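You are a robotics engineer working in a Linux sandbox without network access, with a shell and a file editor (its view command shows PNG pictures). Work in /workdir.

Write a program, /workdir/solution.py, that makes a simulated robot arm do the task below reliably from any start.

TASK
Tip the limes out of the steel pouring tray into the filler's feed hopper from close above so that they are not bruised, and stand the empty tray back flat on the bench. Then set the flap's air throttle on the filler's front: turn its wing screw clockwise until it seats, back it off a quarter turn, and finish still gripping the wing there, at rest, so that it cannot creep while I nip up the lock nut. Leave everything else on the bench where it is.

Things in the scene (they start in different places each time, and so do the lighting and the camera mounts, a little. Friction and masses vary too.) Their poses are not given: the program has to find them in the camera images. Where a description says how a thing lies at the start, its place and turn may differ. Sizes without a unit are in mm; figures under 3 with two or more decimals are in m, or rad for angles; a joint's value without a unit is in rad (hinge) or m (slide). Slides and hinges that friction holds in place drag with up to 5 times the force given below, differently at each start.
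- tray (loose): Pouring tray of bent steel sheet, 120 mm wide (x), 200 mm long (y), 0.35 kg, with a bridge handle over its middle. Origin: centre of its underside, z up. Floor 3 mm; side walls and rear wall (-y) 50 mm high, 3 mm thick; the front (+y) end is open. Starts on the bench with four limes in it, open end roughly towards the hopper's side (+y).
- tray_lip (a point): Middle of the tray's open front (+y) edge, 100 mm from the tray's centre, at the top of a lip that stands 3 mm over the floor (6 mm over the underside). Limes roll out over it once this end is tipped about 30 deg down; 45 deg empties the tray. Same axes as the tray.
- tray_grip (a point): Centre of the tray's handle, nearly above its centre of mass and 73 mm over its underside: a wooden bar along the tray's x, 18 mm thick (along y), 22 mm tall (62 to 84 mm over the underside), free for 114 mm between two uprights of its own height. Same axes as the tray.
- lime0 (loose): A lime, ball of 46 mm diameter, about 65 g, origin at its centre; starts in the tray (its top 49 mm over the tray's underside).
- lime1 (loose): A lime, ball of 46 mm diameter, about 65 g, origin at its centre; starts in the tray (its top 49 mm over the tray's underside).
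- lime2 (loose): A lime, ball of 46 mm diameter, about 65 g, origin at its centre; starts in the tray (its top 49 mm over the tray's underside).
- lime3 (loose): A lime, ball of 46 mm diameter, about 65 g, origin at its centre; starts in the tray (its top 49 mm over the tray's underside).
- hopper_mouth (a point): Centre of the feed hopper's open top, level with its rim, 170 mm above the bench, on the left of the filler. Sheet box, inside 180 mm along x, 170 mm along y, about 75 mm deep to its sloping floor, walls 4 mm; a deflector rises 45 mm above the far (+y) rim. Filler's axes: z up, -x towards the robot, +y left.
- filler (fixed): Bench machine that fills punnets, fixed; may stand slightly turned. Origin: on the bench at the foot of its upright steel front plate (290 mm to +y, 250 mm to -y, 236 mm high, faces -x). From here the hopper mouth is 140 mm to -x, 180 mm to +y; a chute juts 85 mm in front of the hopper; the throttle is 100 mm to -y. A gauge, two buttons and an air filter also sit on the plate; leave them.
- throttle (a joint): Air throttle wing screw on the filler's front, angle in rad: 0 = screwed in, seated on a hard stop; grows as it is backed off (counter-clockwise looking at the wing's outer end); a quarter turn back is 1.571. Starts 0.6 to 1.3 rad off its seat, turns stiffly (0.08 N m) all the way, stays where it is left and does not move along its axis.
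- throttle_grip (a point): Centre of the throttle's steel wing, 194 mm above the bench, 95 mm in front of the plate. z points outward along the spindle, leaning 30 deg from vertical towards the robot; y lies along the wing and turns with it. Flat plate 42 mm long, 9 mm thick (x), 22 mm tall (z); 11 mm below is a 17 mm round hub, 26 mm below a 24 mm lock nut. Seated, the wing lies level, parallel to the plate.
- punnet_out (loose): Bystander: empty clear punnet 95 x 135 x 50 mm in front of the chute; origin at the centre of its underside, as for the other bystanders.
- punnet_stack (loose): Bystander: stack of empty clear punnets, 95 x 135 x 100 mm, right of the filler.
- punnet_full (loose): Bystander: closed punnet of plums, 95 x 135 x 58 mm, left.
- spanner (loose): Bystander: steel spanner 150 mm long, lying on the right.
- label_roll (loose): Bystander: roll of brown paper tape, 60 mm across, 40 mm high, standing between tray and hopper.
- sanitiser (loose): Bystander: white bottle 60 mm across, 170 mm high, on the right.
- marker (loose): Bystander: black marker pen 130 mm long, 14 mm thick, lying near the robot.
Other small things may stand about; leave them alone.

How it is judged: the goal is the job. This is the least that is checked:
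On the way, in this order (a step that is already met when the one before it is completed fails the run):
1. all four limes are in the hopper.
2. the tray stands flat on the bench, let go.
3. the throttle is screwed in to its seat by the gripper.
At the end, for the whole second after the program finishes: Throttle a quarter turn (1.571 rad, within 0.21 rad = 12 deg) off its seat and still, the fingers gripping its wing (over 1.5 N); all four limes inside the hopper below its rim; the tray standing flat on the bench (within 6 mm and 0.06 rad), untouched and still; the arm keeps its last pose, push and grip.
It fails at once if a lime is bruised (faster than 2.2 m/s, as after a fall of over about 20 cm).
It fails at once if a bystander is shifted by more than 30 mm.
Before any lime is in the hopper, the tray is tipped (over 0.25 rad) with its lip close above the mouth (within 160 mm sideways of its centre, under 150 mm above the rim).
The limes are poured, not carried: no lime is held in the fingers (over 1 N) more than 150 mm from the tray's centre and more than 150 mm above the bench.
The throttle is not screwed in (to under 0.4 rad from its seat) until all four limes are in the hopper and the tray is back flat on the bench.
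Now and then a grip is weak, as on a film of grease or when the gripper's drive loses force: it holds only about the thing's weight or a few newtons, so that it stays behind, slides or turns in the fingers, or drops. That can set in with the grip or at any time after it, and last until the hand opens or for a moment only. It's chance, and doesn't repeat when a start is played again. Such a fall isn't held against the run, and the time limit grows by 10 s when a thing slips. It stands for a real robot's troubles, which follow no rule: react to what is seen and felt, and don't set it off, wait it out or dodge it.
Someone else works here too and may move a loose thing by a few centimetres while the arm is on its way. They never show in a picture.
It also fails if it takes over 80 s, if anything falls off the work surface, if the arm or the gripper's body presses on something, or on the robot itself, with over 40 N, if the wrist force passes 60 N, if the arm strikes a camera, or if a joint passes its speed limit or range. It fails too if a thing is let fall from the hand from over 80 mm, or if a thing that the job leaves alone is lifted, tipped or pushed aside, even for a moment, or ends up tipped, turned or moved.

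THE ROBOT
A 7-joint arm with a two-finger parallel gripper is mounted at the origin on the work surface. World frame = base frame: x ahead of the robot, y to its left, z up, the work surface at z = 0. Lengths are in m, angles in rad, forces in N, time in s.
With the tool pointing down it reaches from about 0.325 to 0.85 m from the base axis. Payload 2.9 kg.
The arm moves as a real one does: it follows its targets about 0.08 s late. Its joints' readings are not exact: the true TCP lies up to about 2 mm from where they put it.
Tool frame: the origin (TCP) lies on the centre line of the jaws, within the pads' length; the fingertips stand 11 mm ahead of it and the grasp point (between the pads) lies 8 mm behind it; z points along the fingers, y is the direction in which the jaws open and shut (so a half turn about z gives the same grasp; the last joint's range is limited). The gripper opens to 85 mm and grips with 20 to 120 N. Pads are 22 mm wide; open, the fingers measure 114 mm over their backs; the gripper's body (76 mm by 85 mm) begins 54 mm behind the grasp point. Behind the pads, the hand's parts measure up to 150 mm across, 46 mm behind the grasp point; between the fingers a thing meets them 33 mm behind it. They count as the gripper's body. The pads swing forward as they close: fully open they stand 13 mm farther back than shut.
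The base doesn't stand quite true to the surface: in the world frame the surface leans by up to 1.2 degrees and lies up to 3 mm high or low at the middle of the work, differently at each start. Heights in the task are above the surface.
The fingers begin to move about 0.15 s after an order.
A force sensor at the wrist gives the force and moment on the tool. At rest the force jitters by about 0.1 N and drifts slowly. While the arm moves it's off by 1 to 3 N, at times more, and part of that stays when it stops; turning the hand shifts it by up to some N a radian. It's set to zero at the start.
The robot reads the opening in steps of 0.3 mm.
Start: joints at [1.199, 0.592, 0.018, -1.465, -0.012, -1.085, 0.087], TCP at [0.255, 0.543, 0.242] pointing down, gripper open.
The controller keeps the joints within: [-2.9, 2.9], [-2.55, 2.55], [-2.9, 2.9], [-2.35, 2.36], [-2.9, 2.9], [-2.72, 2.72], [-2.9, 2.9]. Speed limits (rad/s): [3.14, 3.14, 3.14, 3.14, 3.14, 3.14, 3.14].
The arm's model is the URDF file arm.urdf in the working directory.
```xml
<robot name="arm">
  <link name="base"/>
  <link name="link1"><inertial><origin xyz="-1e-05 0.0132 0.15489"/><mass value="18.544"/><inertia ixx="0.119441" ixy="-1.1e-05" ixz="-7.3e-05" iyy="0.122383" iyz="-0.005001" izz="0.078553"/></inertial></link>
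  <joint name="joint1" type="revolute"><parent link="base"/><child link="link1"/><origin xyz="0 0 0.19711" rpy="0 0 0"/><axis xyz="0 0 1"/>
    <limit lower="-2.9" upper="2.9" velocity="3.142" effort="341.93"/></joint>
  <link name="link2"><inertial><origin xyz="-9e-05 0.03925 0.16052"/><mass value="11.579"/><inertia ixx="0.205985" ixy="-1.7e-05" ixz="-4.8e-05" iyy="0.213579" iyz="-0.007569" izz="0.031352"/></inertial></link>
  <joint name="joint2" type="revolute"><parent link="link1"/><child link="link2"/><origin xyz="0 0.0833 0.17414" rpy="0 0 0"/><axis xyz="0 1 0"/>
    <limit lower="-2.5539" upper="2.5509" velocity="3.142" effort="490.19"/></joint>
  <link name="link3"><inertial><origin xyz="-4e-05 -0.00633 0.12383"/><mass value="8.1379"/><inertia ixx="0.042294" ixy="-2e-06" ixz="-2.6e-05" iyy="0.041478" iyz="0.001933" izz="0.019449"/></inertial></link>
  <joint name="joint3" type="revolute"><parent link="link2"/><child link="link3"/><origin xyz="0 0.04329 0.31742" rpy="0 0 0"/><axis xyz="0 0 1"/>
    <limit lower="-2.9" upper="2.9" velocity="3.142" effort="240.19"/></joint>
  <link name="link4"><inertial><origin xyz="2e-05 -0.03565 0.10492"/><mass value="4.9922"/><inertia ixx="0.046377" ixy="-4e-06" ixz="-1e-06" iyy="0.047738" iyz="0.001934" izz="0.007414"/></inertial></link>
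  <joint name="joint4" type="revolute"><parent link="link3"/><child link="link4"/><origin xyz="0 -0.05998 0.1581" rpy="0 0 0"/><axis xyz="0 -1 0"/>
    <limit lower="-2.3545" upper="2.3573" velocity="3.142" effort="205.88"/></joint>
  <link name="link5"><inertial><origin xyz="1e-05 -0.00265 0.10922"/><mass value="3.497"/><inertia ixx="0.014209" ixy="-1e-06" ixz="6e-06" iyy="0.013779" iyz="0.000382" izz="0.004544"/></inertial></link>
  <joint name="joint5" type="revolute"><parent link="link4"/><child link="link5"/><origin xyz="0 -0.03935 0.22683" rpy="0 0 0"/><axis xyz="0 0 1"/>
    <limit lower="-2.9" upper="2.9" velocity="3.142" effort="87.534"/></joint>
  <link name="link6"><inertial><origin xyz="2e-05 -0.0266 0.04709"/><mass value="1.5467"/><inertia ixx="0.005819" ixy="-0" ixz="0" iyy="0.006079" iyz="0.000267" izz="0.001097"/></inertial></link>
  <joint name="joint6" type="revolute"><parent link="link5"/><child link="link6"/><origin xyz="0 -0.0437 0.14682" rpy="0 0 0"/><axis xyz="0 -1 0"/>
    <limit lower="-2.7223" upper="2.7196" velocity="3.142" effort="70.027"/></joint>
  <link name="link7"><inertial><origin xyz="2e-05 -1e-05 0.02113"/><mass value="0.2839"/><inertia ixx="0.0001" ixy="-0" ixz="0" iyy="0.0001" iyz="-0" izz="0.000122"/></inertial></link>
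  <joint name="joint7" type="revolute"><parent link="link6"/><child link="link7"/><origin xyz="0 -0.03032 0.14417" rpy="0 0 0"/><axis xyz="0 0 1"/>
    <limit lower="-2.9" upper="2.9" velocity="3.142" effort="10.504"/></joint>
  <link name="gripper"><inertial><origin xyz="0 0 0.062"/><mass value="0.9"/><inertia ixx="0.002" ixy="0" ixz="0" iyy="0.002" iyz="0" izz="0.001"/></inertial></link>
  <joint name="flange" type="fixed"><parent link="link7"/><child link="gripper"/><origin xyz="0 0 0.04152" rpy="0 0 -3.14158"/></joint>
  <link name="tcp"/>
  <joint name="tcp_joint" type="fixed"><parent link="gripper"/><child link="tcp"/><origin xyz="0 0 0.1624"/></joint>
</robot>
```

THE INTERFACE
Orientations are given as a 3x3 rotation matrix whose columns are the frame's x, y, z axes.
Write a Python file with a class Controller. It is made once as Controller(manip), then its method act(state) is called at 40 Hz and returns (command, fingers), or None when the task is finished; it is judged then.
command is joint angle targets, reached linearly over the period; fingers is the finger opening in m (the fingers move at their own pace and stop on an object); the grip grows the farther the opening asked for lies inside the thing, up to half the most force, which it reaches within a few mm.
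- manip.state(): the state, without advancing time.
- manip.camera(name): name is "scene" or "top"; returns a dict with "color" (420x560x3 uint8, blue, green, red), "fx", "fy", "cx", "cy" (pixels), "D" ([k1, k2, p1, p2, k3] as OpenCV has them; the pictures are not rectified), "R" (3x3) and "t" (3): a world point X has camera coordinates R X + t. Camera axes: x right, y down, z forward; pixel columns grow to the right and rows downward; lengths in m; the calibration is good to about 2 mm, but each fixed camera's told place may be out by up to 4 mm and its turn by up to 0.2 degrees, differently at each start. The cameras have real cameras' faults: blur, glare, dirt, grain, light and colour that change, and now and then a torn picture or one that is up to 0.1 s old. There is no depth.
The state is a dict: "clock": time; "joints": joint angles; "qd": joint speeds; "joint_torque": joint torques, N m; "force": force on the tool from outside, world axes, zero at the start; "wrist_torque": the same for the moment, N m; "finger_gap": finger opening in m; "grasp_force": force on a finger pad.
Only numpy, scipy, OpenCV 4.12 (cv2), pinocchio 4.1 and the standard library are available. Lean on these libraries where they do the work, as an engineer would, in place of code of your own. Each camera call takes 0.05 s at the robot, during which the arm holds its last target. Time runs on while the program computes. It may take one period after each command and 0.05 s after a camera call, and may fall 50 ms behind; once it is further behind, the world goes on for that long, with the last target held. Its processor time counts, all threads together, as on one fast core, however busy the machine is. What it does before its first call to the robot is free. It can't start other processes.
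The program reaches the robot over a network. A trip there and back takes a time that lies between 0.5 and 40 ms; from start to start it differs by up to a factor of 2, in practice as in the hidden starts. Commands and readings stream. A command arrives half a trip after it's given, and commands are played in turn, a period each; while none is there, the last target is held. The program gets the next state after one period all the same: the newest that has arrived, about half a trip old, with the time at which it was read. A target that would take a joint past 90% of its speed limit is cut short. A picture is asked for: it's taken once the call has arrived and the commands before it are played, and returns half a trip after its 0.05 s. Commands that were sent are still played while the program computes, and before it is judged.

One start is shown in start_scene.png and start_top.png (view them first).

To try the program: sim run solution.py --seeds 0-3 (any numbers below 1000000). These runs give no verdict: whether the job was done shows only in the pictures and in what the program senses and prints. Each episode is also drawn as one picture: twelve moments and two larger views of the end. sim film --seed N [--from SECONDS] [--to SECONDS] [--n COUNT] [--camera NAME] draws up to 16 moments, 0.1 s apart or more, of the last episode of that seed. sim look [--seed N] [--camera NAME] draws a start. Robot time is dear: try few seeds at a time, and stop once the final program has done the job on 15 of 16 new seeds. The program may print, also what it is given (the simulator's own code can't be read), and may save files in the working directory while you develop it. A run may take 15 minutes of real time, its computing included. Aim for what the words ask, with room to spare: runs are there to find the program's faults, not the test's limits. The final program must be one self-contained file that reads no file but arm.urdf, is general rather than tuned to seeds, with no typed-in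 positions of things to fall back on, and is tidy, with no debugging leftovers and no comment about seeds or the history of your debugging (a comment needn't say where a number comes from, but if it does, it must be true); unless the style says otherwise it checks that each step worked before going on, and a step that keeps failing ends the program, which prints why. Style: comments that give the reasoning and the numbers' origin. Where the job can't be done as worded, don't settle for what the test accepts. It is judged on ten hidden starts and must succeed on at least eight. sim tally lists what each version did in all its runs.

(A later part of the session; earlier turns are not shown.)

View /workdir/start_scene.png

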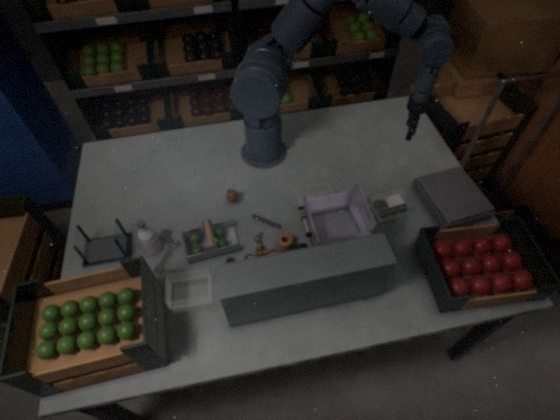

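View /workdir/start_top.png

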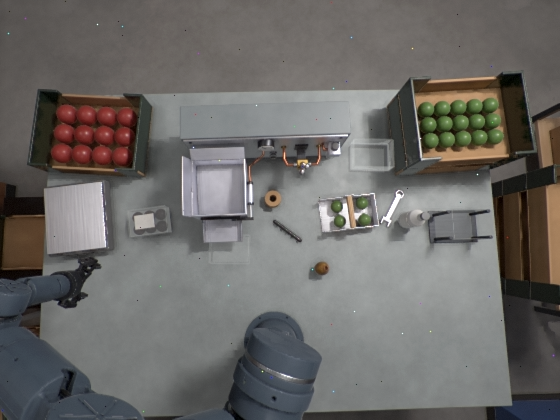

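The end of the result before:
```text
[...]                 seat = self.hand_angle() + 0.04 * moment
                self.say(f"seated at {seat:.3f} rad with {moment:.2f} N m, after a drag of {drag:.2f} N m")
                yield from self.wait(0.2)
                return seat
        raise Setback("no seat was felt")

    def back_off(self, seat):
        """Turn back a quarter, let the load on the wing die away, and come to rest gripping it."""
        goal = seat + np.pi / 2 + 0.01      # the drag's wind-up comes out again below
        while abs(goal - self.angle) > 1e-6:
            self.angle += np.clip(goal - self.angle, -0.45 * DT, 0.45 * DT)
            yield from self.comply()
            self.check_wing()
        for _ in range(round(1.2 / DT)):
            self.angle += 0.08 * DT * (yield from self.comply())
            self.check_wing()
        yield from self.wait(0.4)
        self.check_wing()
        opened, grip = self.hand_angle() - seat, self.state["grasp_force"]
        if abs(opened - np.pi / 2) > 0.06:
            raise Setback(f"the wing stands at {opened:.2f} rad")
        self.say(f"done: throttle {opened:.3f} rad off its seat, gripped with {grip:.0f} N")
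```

```bash
cd /workdir && ls -lt pics | head -40; sim film --help; time sim film --seed 200 --camera top --n 2; ls -lt pics | head -3; python3 -c "
import cv2,glob,os
f=max(glob.glob('pics/*'),key=os.path.getmtime);print(f,cv2.imread(f).shape)"
```

```text
total 103644
-rw-r--r-- 1 agent agent 1795382 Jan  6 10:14 film_62_215.png
-rw-r--r-- 1 agent agent 1813888 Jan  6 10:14 film_62_214.png
-rw-r--r-- 1 agent agent 1696808 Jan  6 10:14 film_62_213.png
-rw-r--r-- 1 agent agent 1766307 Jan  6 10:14 film_62_212.png
-rw-r--r-- 1 agent agent 1789420 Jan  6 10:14 film_62_211.png
-rw-r--r-- 1 agent agent 1725969 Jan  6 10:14 film_62_210.png
-rw-r--r-- 1 agent agent 1753720 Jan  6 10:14 film_62_209.png
-rw-r--r-- 1 agent agent 1815786 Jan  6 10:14 film_62_208.png
-rw-r--r-- 1 agent agent 1726609 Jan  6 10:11 film_54_207.png
-rw-r--r-- 1 agent agent 1790700 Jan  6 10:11 film_54_206.png
-rw-r--r-- 1 agent agent 1749077 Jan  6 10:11 film_54_205.png
-rw-r--r-- 1 agent agent 1772287 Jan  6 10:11 film_54_204.png
-rw-r--r-- 1 agent agent 1866396 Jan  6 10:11 film_54_203.png
-rw-r--r-- 1 agent agent 1850682 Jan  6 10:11 film_54_202.png
-rw-r--r-- 1 agent agent 1813863 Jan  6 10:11 film_54_201.png
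-rw-r--r-- 1 agent agent 1827853 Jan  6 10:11 film_54_200.png
-rw-r--r-- 1 agent agent 1826717 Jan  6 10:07 film_46_104.png
-rw-r--r-- 1 agent agent 1781487 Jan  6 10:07 film_46_103.png
-rw-r--r-- 1 agent agent 1823564 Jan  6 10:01 film_44_107.png
-rw-r--r-- 1 agent agent 1797743 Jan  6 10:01 film_44_103.png
-rw-r--r-- 1 agent agent 1856086 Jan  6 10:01 film_44_102.png
-rw-r--r-- 1 agent agent 1830919 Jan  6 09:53 film_41_107.png
-rw-r--r-- 1 agent agent 1775038 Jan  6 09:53 film_41_106.png
-rw-r--r-- 1 agent agent 1782968 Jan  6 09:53 film_41_105.png
-rw-r--r-- 1 agent agent 1803198 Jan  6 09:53 film_41_104.png
-rw-r--r-- 1 agent agent 1844972 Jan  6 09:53 film_41_103.png
-rw-r--r-- 1 agent agent 1865000 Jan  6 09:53 film_41_102.png
-rw-r--r-- 1 agent agent 1851794 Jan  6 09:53 film_41_101.png
-rw-r--r-- 1 agent agent 1832283 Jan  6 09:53 film_41_100.png
-rw-r--r-- 1 agent agent 1882411 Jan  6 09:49 film_33_19.png
-rw-r--r-- 1 agent agent 1878210 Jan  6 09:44 film_32_19.png
-rw-r--r-- 1 agent agent 1867149 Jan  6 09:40 film_31_19.png
-rw-r--r-- 1 agent agent 1726724 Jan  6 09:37 film_30_27.png
-rw-r--r-- 1 agent agent 1714185 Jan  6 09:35 film_29_19.png
-rw-r--r-- 1 agent agent 1803253 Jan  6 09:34 film_28_12.png
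-rw-r--r-- 1 agent agent 1705844 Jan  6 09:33 film_27_3.png
-rw-r--r-- 1 agent agent 1750620 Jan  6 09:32 film_26_10.png
-rw-r--r-- 1 agent agent 1857177 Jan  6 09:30 film_25_9.png
-rw-r--r-- 1 agent agent 1112831 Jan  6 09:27 part_0_8.png
usage: sim film [-h] [--seed SEED] [--from START] [--to STOP] [--n N]
                [--camera CAMERA]

options:
  -h, --help       show this help message and exit
  --seed SEED
  --from START
  --to STOP
  --n N
  --camera CAMERA
picture: /workdir/pics/part_1_200.png
total 104420
-rw-r--r-- 1 agent agent  793628 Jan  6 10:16 part_1_200.png
-rw-r--r-- 1 agent agent 1795382 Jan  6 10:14 film_62_215.png
pics/part_1_200.png (450, 1200, 3)

real	0m3.092s
user	0m0.059s
sys	0m0.008s
```

```bash
cd /workdir && for s in 103 104 $(seq 200 215); do sim film --seed $s --camera top --n 2; sim film --seed $s --camera scene --n 2; done 2>&1 | tail -40
```

View /workdir/pics/part_1_200.png

```text
picture: /workdir/pics/part_2_103.png
picture: /workdir/pics/part_3_103.png
picture: /workdir/pics/part_4_104.png
picture: /workdir/pics/part_5_104.png
picture: /workdir/pics/part_6_200.png
picture: /workdir/pics/part_7_200.png
picture: /workdir/pics/part_8_201.png
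picture: /workdir/pics/part_9_201.png
picture: /workdir/pics/part_10_202.png
picture: /workdir/pics/part_11_202.png
picture: /workdir/pics/part_12_203.png
picture: /workdir/pics/part_13_203.png
picture: /workdir/pics/part_14_204.png
picture: /workdir/pics/part_15_204.png
picture: /workdir/pics/part_16_205.png
picture: /workdir/pics/part_17_205.png
picture: /workdir/pics/part_18_206.png
picture: /workdir/pics/part_19_206.png
picture: /workdir/pics/part_20_207.png
picture: /workdir/pics/part_21_207.png
picture: /workdir/pics/part_22_208.png
picture: /workdir/pics/part_23_208.png
picture: /workdir/pics/part_24_209.png
picture: /workdir/pics/part_25_209.png
picture: /workdir/pics/part_26_210.png
picture: /workdir/pics/part_27_210.png
picture: /workdir/pics/part_28_211.png
picture: /workdir/pics/part_29_211.png
picture: /workdir/pics/part_30_212.png
picture: /workdir/pics/part_31_212.png
picture: /workdir/pics/part_32_213.png
picture: /workdir/pics/part_33_213.png
picture: /workdir/pics/part_34_214.png
picture: /workdir/pics/part_35_214.png
picture: /workdir/pics/part_36_215.png
picture: /workdir/pics/part_37_215.png
```

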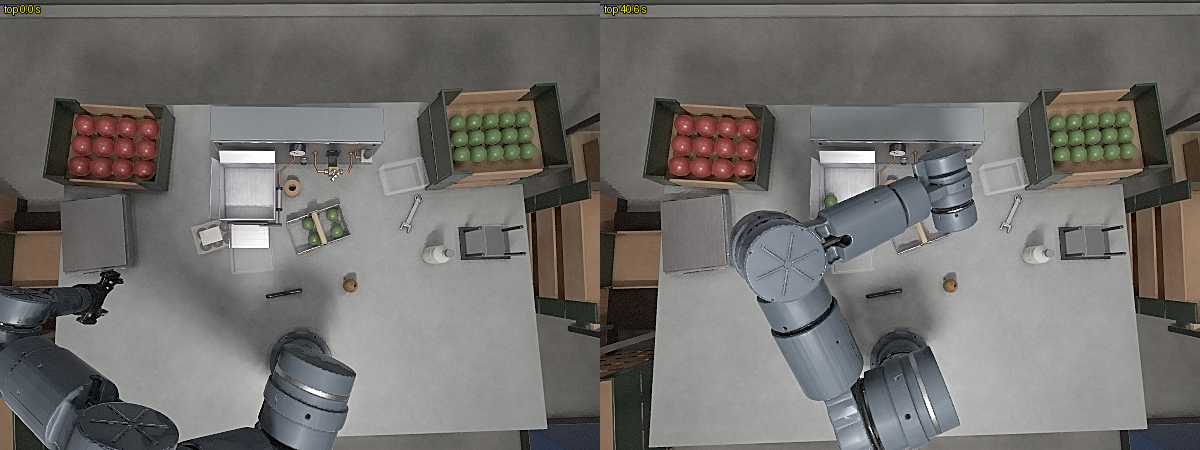

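```bash
cd /workdir && cat > /tmp/d.py <<'E'
import cv2,numpy as np
seeds=[103,104]+list(range(200,216))
for cam,off in (('top',2),('scene',3)):
    tiles=[]
    for k,s in enumerate(seeds):
        im=cv2.imread(f'pics/part_{off+2*k}_{s}.png')
        a,b=im[:,:600],im[:,600:]
        ga,gb=[cv2.cvtColor(x,cv2.COLOR_BGR2GRAY) for x in (a,b)]
        t=cv2.merge([gb,gb,ga])
        t=t[110:330,160:490] if cam=='top' else t[90:420,50:545]
        t=cv2.resize(t,(660,440),interpolation=cv2.INTER_CUBIC)
        cv2.putText(t,str(s),(5,25),0,0.8,(0,255,255),2)
        tiles.append(t)
    for h in range(2):
        T=tiles[9*h:9*h+9]
        cv2.imwrite(f'/tmp/{cam}{h}.png',np.vstack([np.hstack(T[i:i+3]) for i in (0,3,6)]))
E
python3 /tmp/d.py
```

View /tmp/scene0.png

View /tmp/scene1.png

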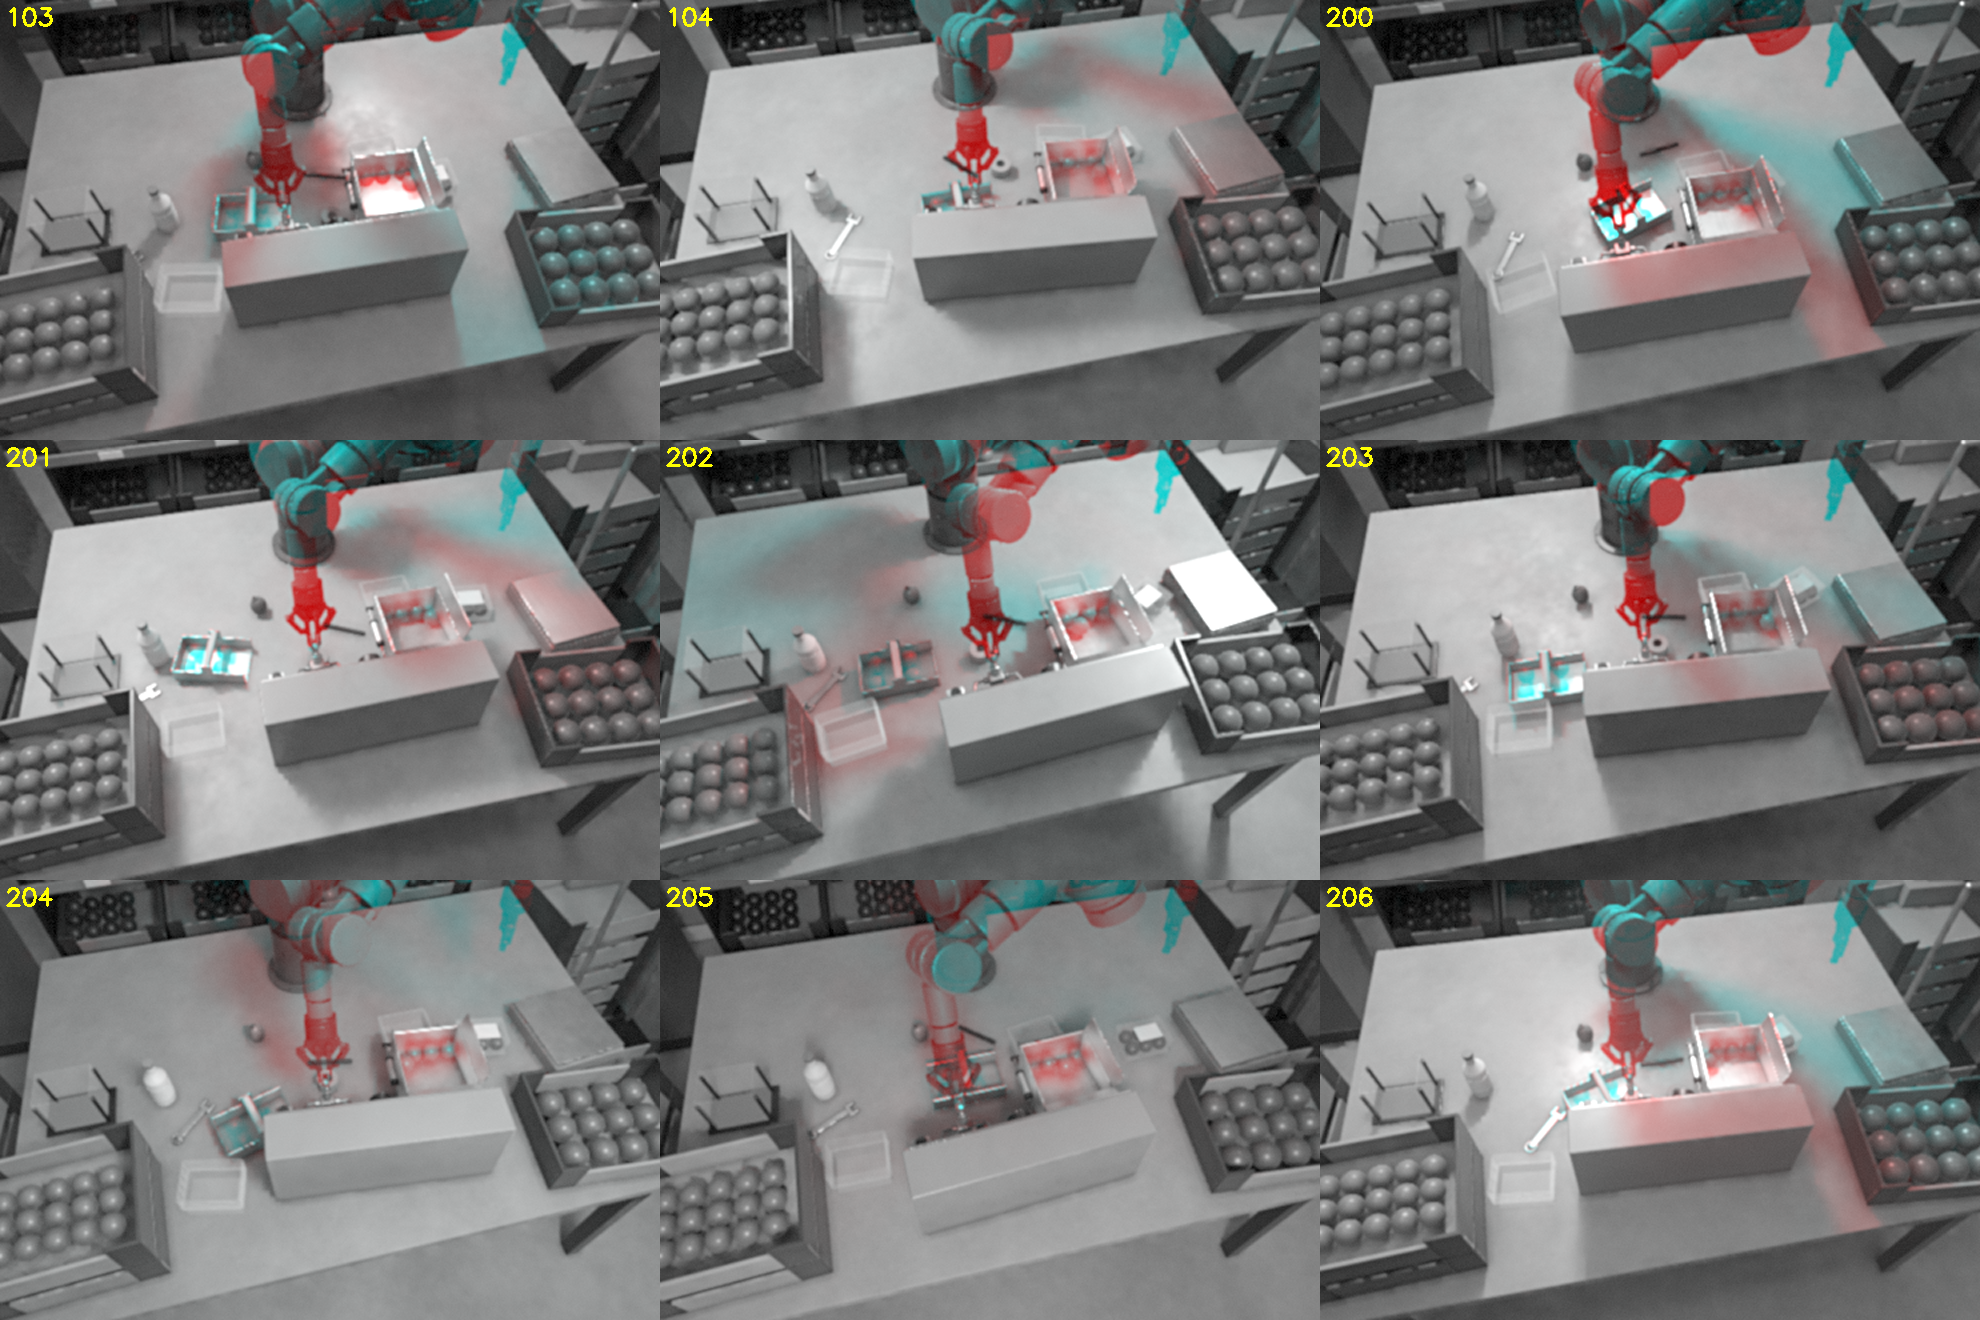

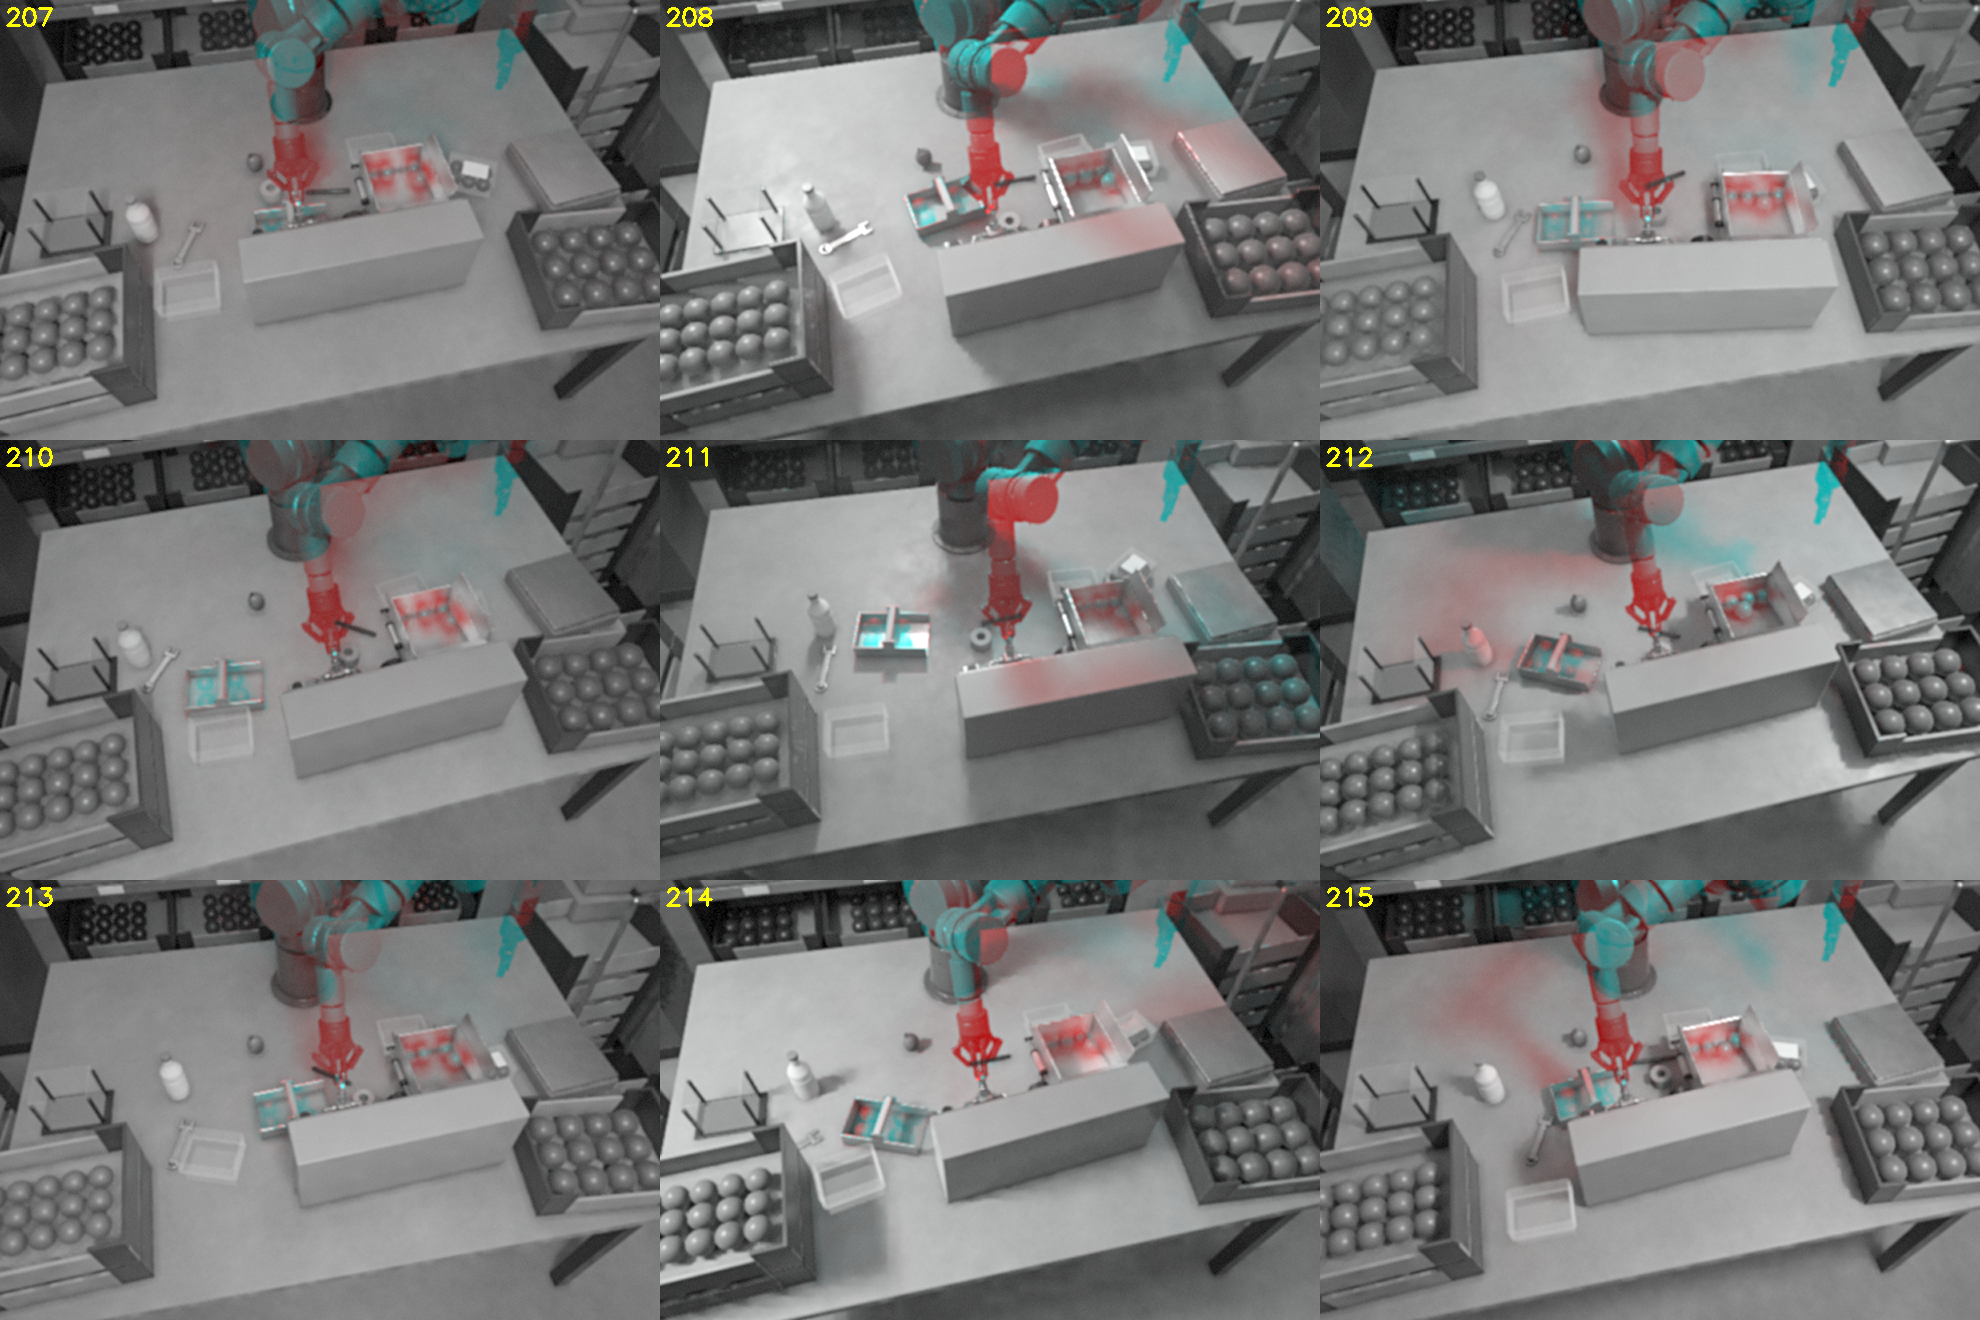

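```bash
cd /workdir && sim film --seed 207 --camera top --from 20 --to 32 --n 6 && python3 -c "
import cv2,glob,os
f=max(glob.glob('pics/*'),key=os.path.getmtime);print(f,cv2.imread(f).shape)"; cp $(ls -t pics/* | head -1) /tmp/x.png
```

View /tmp/x.png

```text
picture: /workdir/pics/part_38_207.png
pics/part_38_207.png (600, 1200, 3)
```

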